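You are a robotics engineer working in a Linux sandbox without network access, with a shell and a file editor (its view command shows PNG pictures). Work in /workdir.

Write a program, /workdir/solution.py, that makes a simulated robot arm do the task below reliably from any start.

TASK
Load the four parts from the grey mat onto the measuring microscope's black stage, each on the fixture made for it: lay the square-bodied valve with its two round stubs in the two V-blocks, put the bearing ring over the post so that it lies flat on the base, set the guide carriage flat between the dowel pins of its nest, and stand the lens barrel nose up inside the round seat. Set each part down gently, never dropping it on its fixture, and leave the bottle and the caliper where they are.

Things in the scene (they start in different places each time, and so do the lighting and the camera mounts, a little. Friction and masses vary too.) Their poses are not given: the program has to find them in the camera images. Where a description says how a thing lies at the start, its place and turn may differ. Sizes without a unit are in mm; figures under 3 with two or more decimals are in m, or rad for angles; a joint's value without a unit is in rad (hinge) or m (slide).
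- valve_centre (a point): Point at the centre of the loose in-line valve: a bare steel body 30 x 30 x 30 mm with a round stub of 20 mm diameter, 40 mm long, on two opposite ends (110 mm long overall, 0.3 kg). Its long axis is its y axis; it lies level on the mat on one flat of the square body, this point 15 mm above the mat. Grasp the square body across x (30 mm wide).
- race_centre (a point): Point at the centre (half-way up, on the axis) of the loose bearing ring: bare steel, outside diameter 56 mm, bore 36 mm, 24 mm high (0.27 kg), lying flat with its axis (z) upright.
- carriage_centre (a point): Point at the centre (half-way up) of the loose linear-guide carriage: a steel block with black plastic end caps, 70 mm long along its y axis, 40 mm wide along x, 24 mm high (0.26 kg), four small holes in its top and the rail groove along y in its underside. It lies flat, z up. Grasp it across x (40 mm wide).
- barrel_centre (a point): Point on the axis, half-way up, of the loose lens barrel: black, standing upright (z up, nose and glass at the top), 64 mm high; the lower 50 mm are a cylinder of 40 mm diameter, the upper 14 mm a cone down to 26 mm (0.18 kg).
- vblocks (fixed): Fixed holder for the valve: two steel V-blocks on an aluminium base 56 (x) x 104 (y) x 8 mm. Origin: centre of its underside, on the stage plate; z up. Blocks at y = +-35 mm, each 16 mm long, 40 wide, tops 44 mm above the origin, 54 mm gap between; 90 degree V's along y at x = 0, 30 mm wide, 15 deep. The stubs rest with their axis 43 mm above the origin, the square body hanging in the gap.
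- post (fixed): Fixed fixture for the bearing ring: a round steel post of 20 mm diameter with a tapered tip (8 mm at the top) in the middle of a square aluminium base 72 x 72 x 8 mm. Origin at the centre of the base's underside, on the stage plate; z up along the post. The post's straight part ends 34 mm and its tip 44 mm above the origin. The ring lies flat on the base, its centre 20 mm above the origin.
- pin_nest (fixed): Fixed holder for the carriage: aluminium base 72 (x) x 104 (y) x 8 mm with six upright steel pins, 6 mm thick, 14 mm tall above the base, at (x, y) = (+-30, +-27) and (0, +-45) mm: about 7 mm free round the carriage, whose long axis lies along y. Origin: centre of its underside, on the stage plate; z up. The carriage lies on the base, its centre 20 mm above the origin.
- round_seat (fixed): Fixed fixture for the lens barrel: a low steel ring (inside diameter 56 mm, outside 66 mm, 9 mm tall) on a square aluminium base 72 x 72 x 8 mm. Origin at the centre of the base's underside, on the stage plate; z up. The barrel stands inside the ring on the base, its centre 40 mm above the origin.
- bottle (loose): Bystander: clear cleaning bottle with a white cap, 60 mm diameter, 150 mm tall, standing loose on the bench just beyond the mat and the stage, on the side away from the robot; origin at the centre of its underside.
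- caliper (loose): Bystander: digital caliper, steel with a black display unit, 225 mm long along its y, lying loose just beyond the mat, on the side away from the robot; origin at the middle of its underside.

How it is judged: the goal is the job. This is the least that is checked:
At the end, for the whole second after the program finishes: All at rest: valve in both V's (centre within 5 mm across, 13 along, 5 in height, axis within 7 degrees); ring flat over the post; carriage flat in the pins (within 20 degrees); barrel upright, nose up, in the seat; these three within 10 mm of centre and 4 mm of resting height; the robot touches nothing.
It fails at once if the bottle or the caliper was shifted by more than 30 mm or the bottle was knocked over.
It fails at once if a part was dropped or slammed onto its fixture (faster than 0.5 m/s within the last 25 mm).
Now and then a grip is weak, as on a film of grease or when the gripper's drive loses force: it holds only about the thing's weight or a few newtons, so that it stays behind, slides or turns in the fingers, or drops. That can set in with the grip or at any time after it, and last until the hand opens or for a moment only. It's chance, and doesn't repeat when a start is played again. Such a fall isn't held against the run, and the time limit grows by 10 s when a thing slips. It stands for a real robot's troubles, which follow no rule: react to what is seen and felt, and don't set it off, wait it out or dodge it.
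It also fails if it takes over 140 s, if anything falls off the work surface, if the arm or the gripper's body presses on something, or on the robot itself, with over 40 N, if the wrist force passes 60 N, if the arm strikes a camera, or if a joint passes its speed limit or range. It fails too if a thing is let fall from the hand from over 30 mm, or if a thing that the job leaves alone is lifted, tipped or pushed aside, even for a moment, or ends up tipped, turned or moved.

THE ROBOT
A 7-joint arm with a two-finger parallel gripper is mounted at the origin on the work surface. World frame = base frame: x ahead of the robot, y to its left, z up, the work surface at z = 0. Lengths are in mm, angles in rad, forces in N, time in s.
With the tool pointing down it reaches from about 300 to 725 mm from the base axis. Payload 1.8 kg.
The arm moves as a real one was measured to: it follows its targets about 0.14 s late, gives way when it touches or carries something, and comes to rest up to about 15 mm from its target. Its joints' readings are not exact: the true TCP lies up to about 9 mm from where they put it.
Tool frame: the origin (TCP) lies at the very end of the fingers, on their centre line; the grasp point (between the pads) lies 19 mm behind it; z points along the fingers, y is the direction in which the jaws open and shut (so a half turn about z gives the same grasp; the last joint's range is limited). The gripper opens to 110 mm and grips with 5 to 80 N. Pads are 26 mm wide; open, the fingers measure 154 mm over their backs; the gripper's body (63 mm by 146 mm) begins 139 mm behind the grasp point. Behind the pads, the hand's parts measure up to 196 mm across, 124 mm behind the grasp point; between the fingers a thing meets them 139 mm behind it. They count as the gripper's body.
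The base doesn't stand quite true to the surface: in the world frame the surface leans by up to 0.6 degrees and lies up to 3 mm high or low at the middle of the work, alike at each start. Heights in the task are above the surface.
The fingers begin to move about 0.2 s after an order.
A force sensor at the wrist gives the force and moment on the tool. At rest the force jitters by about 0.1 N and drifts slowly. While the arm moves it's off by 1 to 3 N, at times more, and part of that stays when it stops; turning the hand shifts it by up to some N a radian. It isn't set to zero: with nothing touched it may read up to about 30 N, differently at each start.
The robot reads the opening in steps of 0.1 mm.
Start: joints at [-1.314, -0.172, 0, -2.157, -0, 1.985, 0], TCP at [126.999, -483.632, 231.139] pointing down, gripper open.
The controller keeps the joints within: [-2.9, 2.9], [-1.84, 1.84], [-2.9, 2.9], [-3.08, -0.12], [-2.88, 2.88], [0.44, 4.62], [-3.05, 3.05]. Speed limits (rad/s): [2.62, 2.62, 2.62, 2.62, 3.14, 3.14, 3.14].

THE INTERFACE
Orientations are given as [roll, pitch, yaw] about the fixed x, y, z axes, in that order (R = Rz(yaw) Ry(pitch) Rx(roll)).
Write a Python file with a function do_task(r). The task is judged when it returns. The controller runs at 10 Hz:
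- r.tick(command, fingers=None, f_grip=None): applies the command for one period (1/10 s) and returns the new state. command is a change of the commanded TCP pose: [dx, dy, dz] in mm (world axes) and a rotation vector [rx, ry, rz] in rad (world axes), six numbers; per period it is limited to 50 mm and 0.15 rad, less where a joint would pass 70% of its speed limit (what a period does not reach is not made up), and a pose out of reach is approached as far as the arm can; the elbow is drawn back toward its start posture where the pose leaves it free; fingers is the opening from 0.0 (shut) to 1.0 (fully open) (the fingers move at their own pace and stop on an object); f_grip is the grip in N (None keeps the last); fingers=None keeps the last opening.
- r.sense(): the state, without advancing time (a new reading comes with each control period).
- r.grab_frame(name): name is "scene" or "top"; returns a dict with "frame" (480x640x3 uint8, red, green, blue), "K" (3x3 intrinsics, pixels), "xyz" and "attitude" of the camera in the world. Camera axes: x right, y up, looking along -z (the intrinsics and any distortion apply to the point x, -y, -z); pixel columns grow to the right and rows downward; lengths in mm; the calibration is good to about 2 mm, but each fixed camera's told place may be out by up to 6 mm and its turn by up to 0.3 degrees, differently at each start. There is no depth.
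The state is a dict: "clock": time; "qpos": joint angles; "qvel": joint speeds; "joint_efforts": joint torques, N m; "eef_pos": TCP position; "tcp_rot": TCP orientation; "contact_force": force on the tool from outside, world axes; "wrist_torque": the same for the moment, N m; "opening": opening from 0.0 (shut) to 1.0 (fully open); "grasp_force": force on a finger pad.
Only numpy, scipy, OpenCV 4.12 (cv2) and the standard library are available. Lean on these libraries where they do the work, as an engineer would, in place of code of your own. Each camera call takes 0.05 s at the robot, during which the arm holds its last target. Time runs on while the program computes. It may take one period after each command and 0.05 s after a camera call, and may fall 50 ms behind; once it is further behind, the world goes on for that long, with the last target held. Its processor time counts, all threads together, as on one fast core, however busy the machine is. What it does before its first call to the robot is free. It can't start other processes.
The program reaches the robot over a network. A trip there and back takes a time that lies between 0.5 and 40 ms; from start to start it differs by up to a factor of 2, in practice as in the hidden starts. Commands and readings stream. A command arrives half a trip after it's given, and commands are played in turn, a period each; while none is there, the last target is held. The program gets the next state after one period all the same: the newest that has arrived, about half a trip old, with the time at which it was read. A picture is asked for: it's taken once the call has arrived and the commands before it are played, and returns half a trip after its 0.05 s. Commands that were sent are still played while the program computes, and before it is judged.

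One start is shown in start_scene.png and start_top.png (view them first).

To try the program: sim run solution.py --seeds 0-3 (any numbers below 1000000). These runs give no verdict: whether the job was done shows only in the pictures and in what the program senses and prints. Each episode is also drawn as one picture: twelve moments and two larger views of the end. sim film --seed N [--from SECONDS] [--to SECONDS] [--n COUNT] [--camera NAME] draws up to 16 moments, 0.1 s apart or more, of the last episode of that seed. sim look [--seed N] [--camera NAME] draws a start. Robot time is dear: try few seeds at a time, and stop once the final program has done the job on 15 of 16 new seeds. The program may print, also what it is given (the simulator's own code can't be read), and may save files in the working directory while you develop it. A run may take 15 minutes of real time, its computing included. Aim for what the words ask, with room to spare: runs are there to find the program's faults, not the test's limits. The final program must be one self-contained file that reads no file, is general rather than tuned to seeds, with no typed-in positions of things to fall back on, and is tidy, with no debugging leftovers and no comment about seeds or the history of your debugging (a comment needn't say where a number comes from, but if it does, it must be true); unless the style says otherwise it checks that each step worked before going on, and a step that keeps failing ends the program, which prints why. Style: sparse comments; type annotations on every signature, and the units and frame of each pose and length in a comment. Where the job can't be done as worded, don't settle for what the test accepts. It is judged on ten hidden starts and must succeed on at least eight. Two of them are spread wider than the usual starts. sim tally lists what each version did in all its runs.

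View /workdir/start_scene.png

View /workdir/start_top.png

```bash
cd /workdir; ls -la; sim --help; sim run --help; sim look --help; sim film --help; nproc; python3 -V; python3 -c "import numpy, scipy, cv2; print(numpy.__version__, scipy.__version__, cv2.__version__)"
```

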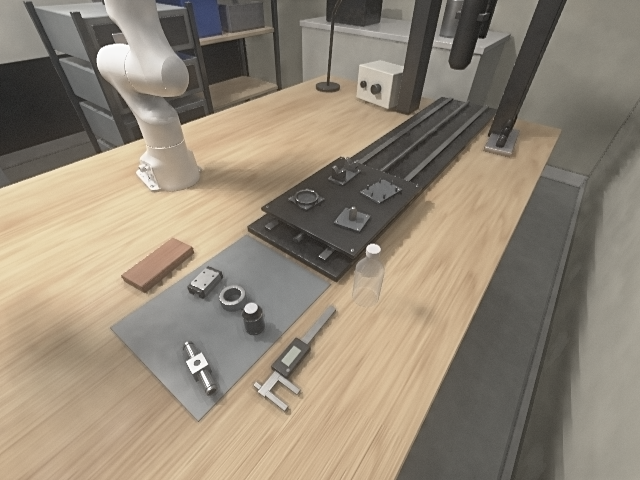

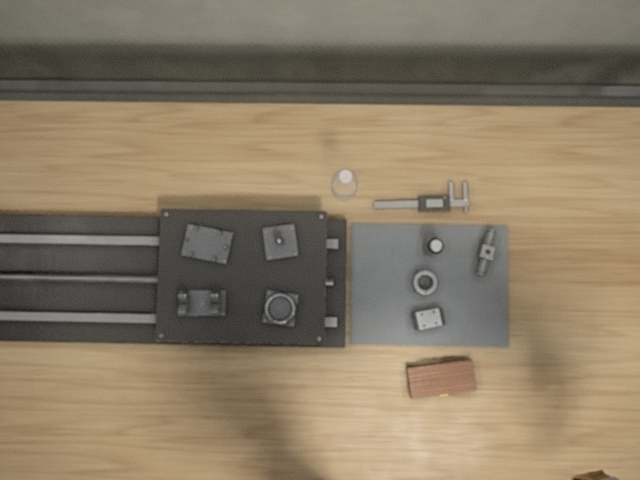

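```text
total 776
drwxr-xr-x  3 agent agent   4096 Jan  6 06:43 .
drwxr-xr-x 23 root  root    4096 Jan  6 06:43 ..
drwxr-xr-x  2 agent agent   4096 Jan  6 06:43 pics
-rw-r--r--  1 agent agent 414554 Jan  1  1970 start_scene.png
-rw-r--r--  1 agent agent 361424 Jan  1  1970 start_top.png
usage: sim [-h] {run,look,film,tally} ...

positional arguments:
  {run,look,film,tally}

options:
  -h, --help            show this help message and exit
usage: sim run [-h] [--seeds SEEDS] [--film] program

positional arguments:
  program

options:
  -h, --help     show this help message and exit
  --seeds SEEDS
  --film
usage: sim look [-h] [--seed SEED] [--camera CAMERA]

options:
  -h, --help       show this help message and exit
  --seed SEED
  --camera CAMERA
usage: sim film [-h] [--seed SEED] [--from START] [--to STOP] [--n N]
                [--camera CAMERA]

options:
  -h, --help       show this help message and exit
  --seed SEED
  --from START
  --to STOP
  --n N
  --camera CAMERA
4
Python 3.13.15
2.3.5 1.16.1 4.12.0
```

```bash
cd /workdir; mkdir -p data dev; cat > dev/grab.py <<'E'
import numpy as np, pickle, time, os
def do_task(r):
    s=r.sense(); print(s)
    out={'state':s}
    for n in ('scene','top'):
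        out[n]=[r.grab_frame(n) for _ in range(4)]
        print({k:v for k,v in out[n][0].items() if k!='frame'})
    k=len(os.listdir('/workdir/data'))
    pickle.dump(out,open(f'/workdir/data/g{k:02d}_{int(abs(out["top"][0]["xyz"][0])*1000)}.pkl','wb'))
E
time sim run dev/grab.py --seeds 0-1; ls data pics; sim tally
```

```text
seed 0: ran (1.82 s)
  peaks (forces smoothed over 0.04 s; joint_speed as a share of its limit): {'wrist_N': 0.04, 'joint_speed': 0.0}
  printed:
    {'clock': 0.0, 'qpos': array([-1.31400453e+00, -1.72528869e-01,  2.49347499e-05, -2.15732038e+00,
           -2.36894984e-08,  1.98512900e+00,  8.34045952e-06]), 'qvel': array([-0.00368318, -0.00200479, -0.00301856, -0.00068103,  0.00174692,
            0.00551097,  0.00013079]), 'joint_efforts': array([-1.57687049e-01, -2.68689883e+01, -3.29432858e-01,  2.51096579e+01,
            7.15470970e-01,  2.64220121e+00, -2.14041146e-02]), 'eef_pos': array([ 126.97320181, -483.49647946,  231.2601605 ]), 'tcp_rot': array([ 3.14158835e+00, -3.37489415e-04, -1.31398830e+00]), 'contact_force': array([ 2.40748389,  4.57538373, -7.66046312]), 'wrist_torque': array([ 0.15332232, -0.01041831,  0.04060135]), 'grasp_force': 0.0, 'opening': 1.0004343891402716}
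    {'K': array([[319.54832306,   0.        , 321.48051577],
           [  0.        , 319.54832306, 238.32015889],
           [  0.        ,   0.        ,   1.        ]]), 'xyz': array([ 921.25327149, -439.51599813,  585.14960419]), 'attitude': array([ 0.81254004, -0.00725439,  0.62716238])}
    {'K': array([[507.90105818,   0.        , 323.23614537],
           [  0.        , 507.90105818, 244.04798729],
           [  0.        ,   0.        ,   1.        ]]), 'xyz': array([ 511.96534915,   -5.35462258, 1205.71210215]), 'attitude': array([ 0.08848775,  0.00177571, -1.57814686])}
seed 1: ran (1.81 s)
  peaks (forces smoothed over 0.04 s; joint_speed as a share of its limit): {'wrist_N': 0.04, 'joint_speed': 0.0}
  printed:
    {'clock': 0.0, 'qpos': array([-1.31399916e+00, -1.72523946e-01,  1.74422222e-05, -2.15732572e+00,
            1.49399580e-06,  1.98514321e+00, -2.27881951e-06]), 'qvel': array([-0.00314442, -0.00063655,  0.00401049,  0.00250619,  0.00220939,
            0.00271443,  0.0011863 ]), 'joint_efforts': array([-1.57106130e-01, -2.68646657e+01, -3.27354832e-01,  2.51148034e+01,
            7.19321477e-01,  2.64386139e+00, -2.14717947e-02]), 'eef_pos': array([ 126.97332274, -483.49868465,  231.25642263]), 'tcp_rot': array([ 3.14159103e+00, -3.41428636e-04, -1.31398030e+00]), 'contact_force': array([ 0.66703927, -4.39877974, -1.9763505 ]), 'wrist_torque': array([ 0.01195687, -0.01050926,  0.01547447]), 'grasp_force': 0.0, 'opening': 1.0004343891402716}
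    {'K': array([[319.54832306,   0.        , 321.48051577],
           [  0.        , 319.54832306, 238.32015889],
           [  0.        ,   0.        ,   1.        ]]), 'xyz': array([ 924.22923244, -460.78319495,  546.70730719]), 'attitude': array([ 0.87028665, -0.01361697,  0.60571559])}
    {'K': array([[507.90105818,   0.        , 323.23614537],
           [  0.        , 507.90105818, 244.04798729],
           [  0.        ,   0.        ,   1.        ]]), 'xyz': array([ 494.35934258,    5.13764479, 1226.72825567]), 'attitude': array([ 0.09810941,  0.00652782, -1.59089265])}
2 run
data:
g00_511965.pkl
g01_494359.pkl

pics:
version 1, dev/grab.py: 2 runs, on seeds 0-1; peak wrist force 0 N, highest fall 0 mm, largest shift of a thing to be left alone 0 mm
The program as it stands hasn't run.

real	0m4.194s
user	0m0.036s
sys	0m0.005s
```

```bash
cd /workdir; sim look --seed 2; sim look --seed 3 --camera top; sim look --seed 3 --camera foo; ls pics; cat > dev/v.py <<'E'
import pickle,glob,cv2,numpy as np
for i,f in enumerate(sorted(glob.glob('data/g*.pkl'))):
    d=pickle.load(open(f,'rb'))
    for n in ('scene','top'):
        fr=np.array([x['frame'] for x in d[n]],float)
        print(n,fr.std(0).mean(), d[n][0].keys())
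        m=fr.mean(0)[...,::-1].astype(np.uint8)
        c=m[130:440,90:450] if n=='scene' else m[150:400,130:560]
        cv2.imwrite(f'/tmp/{n}{i}.png',cv2.resize(c,None,fx=3.5,fy=3.5,interpolation=cv2.INTER_CUBIC))
E
python3 dev/v.py
```

View /tmp/scene0.png

View /tmp/top0.png

View /tmp/scene1.png

View /tmp/top1.png

```text
picture: /workdir/pics/look_1.png
picture: /workdir/pics/look_2.png
look_1.png
look_2.png
scene 1.3813922205348879 dict_keys(['frame', 'K', 'xyz', 'attitude'])
top 1.6859285797630046 dict_keys(['frame', 'K', 'xyz', 'attitude'])
scene 1.2870750160873892 dict_keys(['frame', 'K', 'xyz', 'attitude'])
top 1.7296175137860388 dict_keys(['frame', 'K', 'xyz', 'attitude'])
refused: cameras: scene, top
```

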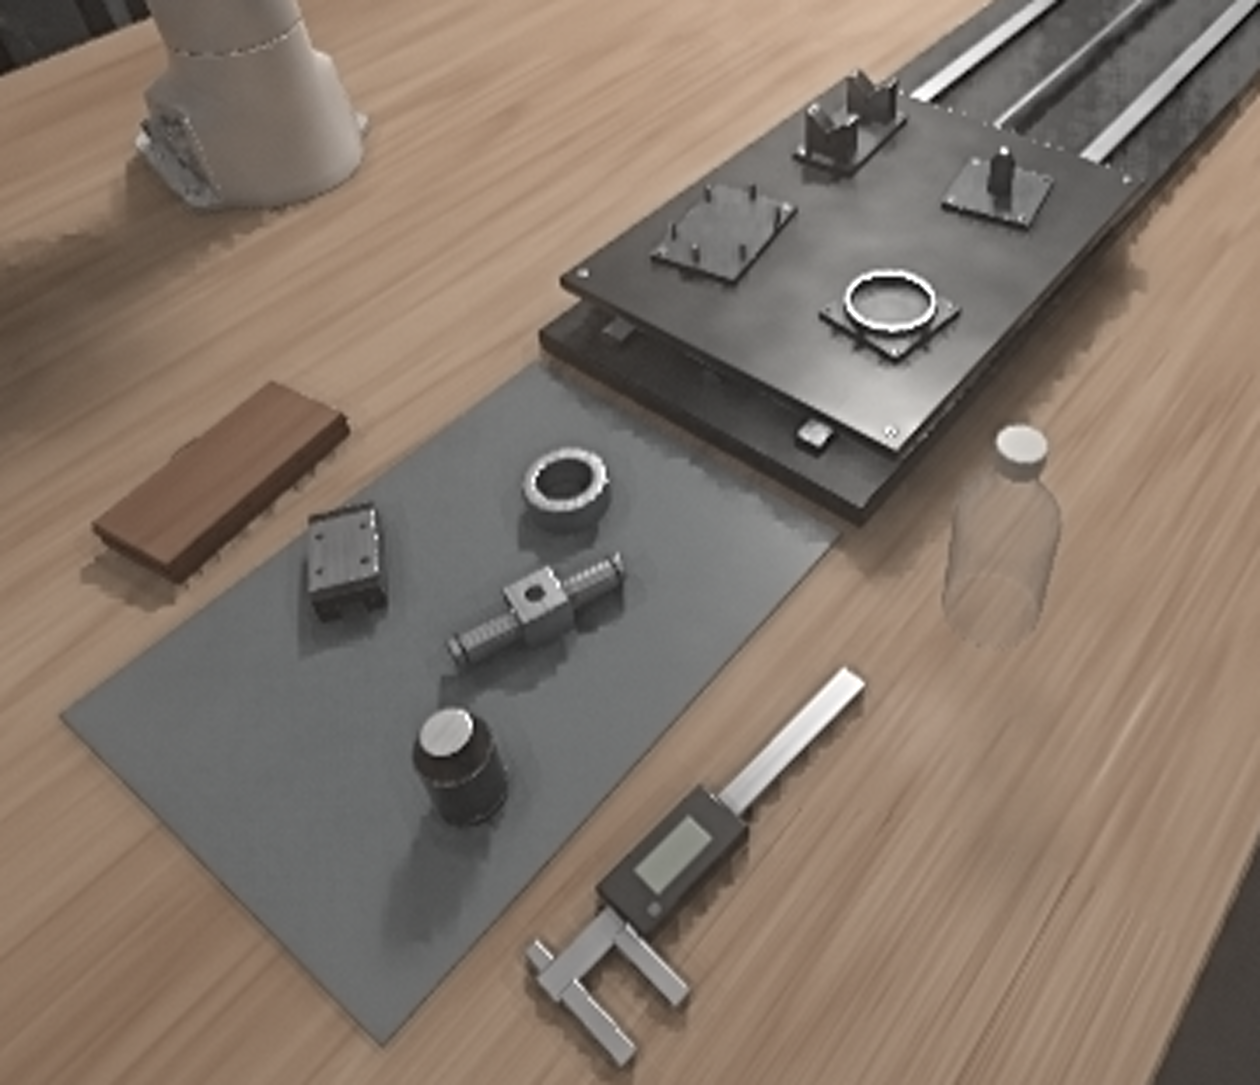

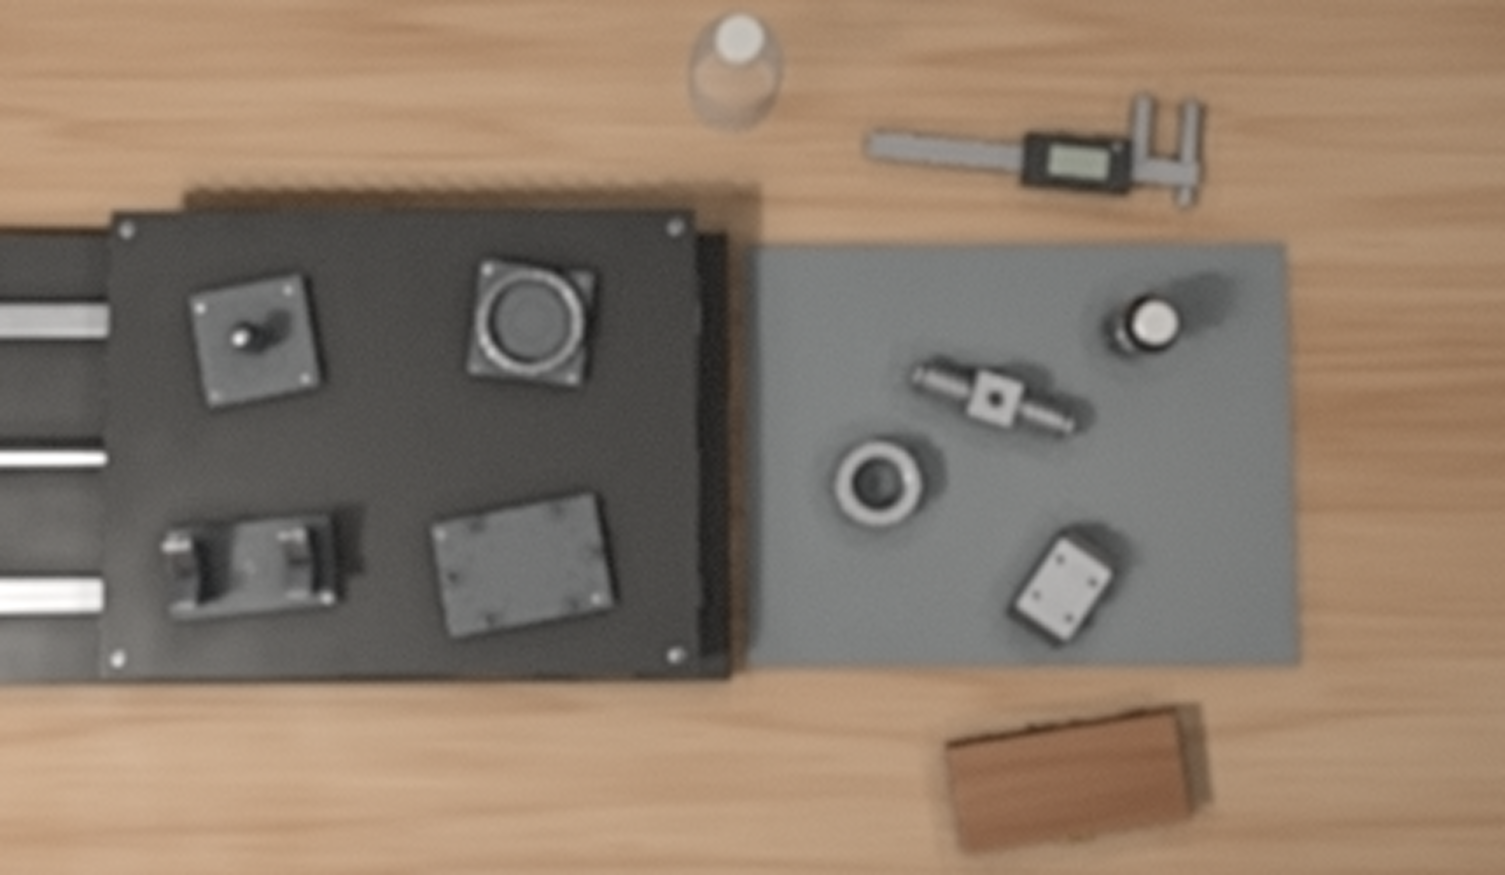

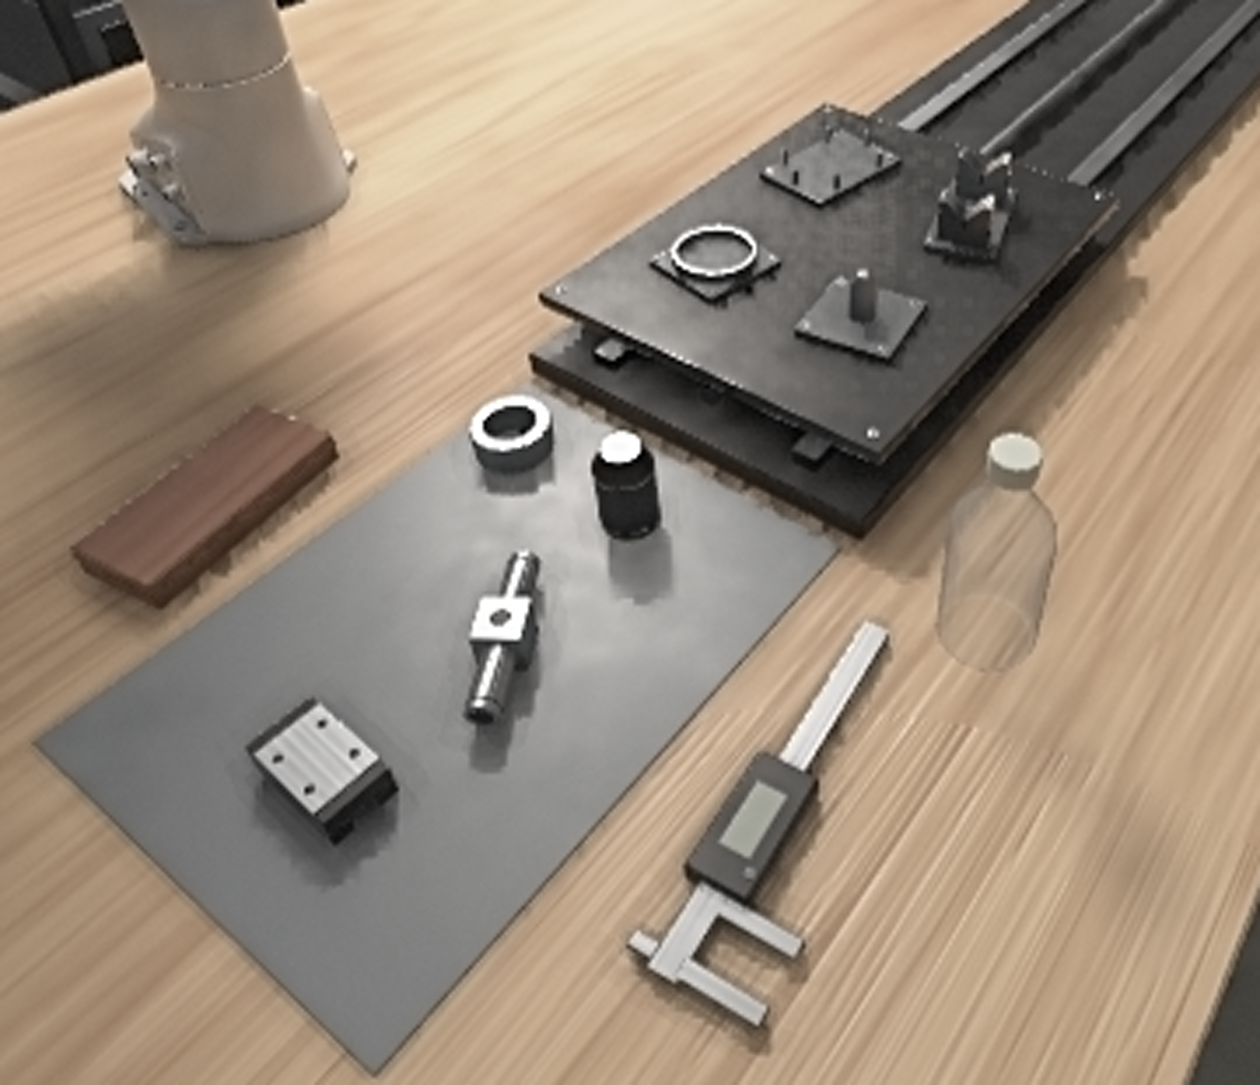

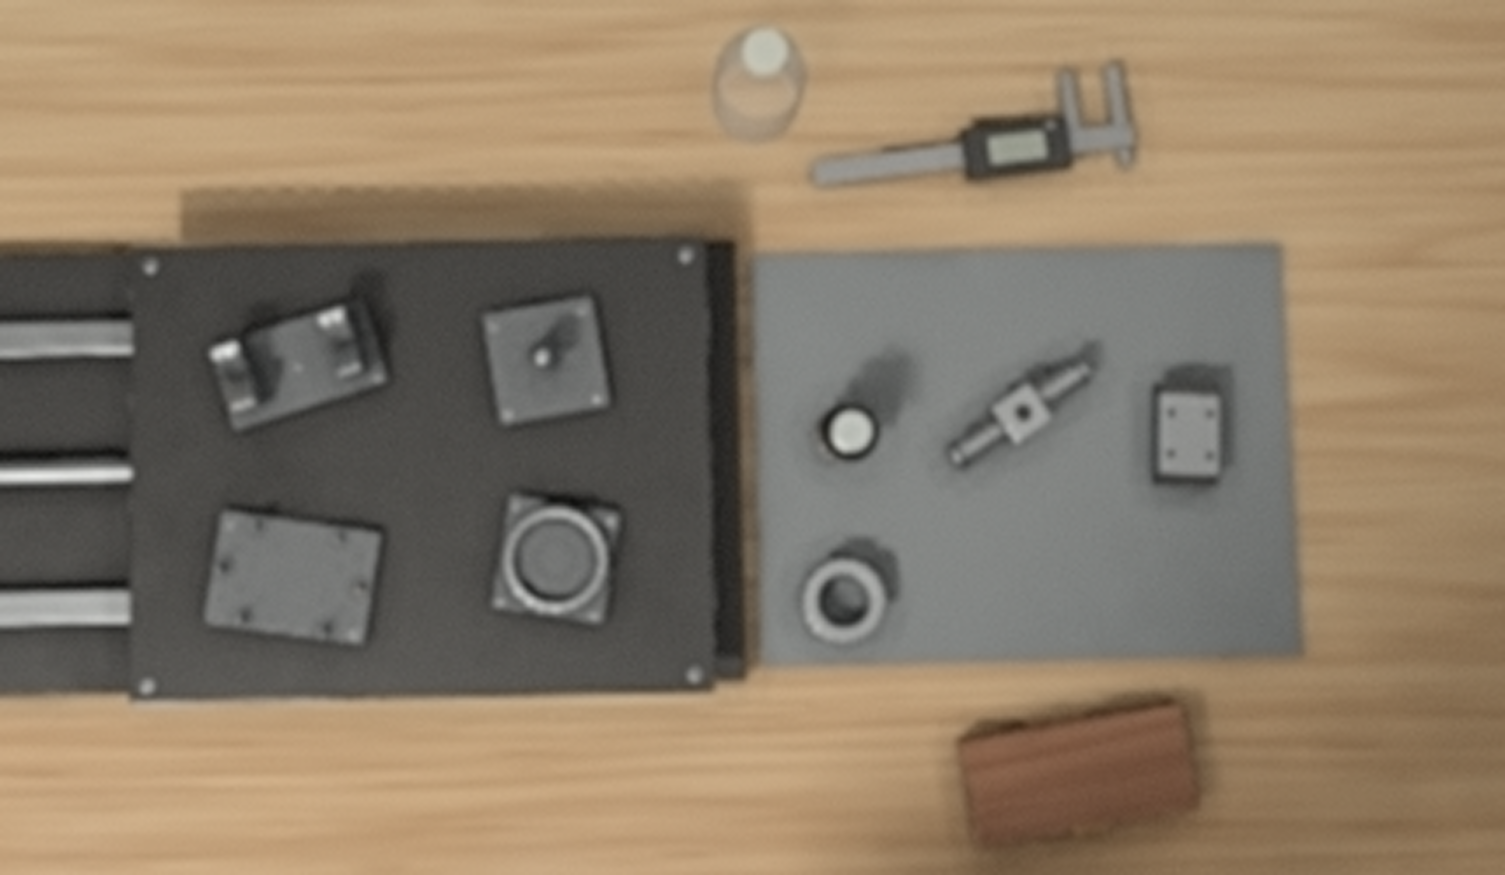

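```bash
cd /workdir; cat > dev/grab.py <<'E'
import numpy as np, pickle, time, os
def do_task(r):
    s=r.sense()
    out={'state':s}
    for n in ('scene','top'):
        out[n]=[r.grab_frame(n) for _ in range(2)]
    k=len(os.listdir('/workdir/data'))
    f=f'/workdir/data/g{k:02d}_{int(abs(out["top"][0]["xyz"][0])*1000)}.pkl'
    print(f)
    pickle.dump(out,open(f,'wb'))
E
sim run dev/grab.py --seeds 2-17 | grep -E "seed|pkl"
cat > dev/exp1.py <<'E'
import numpy as np, pickle
from scipy.spatial.transform import Rotation as Ro
def do_task(r):
    s=r.sense(); log=[]; shots=[]
    P=s['eef_pos'].copy(); R=Ro.from_euler('xyz',s['tcp_rot'])
    def go(p,yaw,T,f=None,hold=8):
        nonlocal P,R
        p=np.array(p,float); R1=Ro.from_euler('xyz',[np.pi,0,yaw]); dr=(R1*R.inv()).as_rotvec(); dp=p-P
        n=int(T*10); u=np.linspace(0,1,n+1); u=u*u*(3-2*u)
        P0=P.copy()
        for i,d in enumerate(list(np.diff(u))+[0]*hold):
            s=r.tick(np.r_[dp*d,dr*d],fingers=f); P=P+dp*d; log.append((P.copy(),yaw,s))
        R=R1
        print(p,yaw,(s['eef_pos']-p).round(1),(Ro.from_euler('xyz',s['tcp_rot'])*R.inv()).as_rotvec().round(3),s['contact_force'].round(1),s['opening'],s['qpos'].round(2))
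        shots.append((s,r.grab_frame('scene'),r.grab_frame('top')))
    go([480,-280,200],0,2.5)
    go([480,-280,110],0,1,0.4)
    go([480,-280,110],-1.57,1.5,0.)
    go([480,-100,200],-1.57,1.5,0.4)
    go([560,100,170],0,2,0.4)
    go([420,260,170],0,2,0.4)
    go([420,260,170],0.9,1,0.4)
    go([560,260,170],0.9,1,0.0)
    pickle.dump((log,shots),open('/workdir/exp1.pkl','wb'))
E
sim run dev/exp1.py --seeds 0
```

```text
seed 2: ran (1.58 s)
    /workdir/data/g02_505763.pkl
seed 3: ran (1.56 s)
    /workdir/data/g02_518788.pkl
seed 4: ran (1.56 s)
    /workdir/data/g05_495399.pkl
seed 5: ran (1.57 s)
    /workdir/data/g04_504354.pkl
seed 6: ran (1.57 s)
    /workdir/data/g06_531509.pkl
seed 7: ran (1.57 s)
    /workdir/data/g07_491231.pkl
seed 8: ran (1.54 s)
    /workdir/data/g09_526331.pkl
seed 9: ran (1.58 s)
    /workdir/data/g08_504702.pkl
seed 10: ran (1.57 s)
    /workdir/data/g10_531116.pkl
seed 11: ran (1.55 s)
    /workdir/data/g11_501270.pkl
seed 12: ran (1.57 s)
    /workdir/data/g12_513979.pkl
seed 13: ran (1.57 s)
    /workdir/data/g13_528614.pkl
seed 14: ran (1.56 s)
    /workdir/data/g14_525525.pkl
seed 15: ran (1.55 s)
    /workdir/data/g15_501752.pkl
seed 16: ran (1.56 s)
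    /workdir/data/g16_505258.pkl
seed 17: ran (1.57 s)
    /workdir/data/g17_532417.pkl
seed 0: ran (21.23 s)
  peaks (forces smoothed over 0.04 s; joint_speed as a share of its limit): {'wrist_N': 1.18, 'joint_speed': 0.47}
  printed:
    [ 480. -280.  200.] 0 [-2.6  6.1 -2.4] [ 0.009 -0.006 -0.017] [ 1.1  4.1 -7.8] 1.0004343891402716 [-0.73  0.    0.2  -2.05  0.01  2.05 -0.52]
    [ 480. -280.  110.] 0 [ 0.8  3.7 -1.6] [ 0.015  0.002 -0.009] [ 1.1  3.8 -7.4] 0.39996380090497735 [-0.63  0.12  0.11 -2.13 -0.    2.25 -0.52]
    [ 480. -280.  110.] -1.57 [-1.4 -0.3 -2. ] [0.004 0.009 0.032] [ 2.7  4.6 -7.6] 0.004199095022624434 [-0.53  0.12  0.   -2.13 -0.    2.25  1.01]
    [ 480. -100.  200.] -1.57 [ 6.6 -5.3 -4.5] [-0.007  0.005  0.032] [ 2.4  4.5 -7.5] 0.39996380090497735 [-0.32 -0.15  0.11 -2.22  0.01  2.07  1.32]
    [560. 100. 170.] 0 [-5.4  1.6 -2.6] [ 0.011  0.004 -0.003] [ 1.4  3.9 -7.5] 0.39996380090497735 [ 0.04  0.07  0.14 -2.04  0.    2.11  0.18]
    [420. 260. 170.] 0 [ 6.2 -1.1 -5. ] [-0.012  0.014  0.031] [ 1.2  4.2 -7.8] 0.39996380090497735 [ 0.38 -0.1   0.17 -2.25  0.02  2.13  0.5 ]
    [420. 260. 170.] 0.9 [ 3.5  3.1 -4.7] [-0.002  0.019 -0.003] [ 1.1  2.7 -7.8] 0.39996380090497735 [ 0.49 -0.1   0.06 -2.25  0.02  2.13 -0.36]
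    [560. 260. 170.] 0.9 [-2.   2.3 -4.6] [ 0.008 -0.003 -0.001] [ 1.1  3.5 -7.7] 0.004199095022624434 [ 0.46  0.22 -0.03 -1.85  0.01  2.07 -0.47]
seed 0 drawn, picture: /workdir/pics/film_19_0.png
1 run
```

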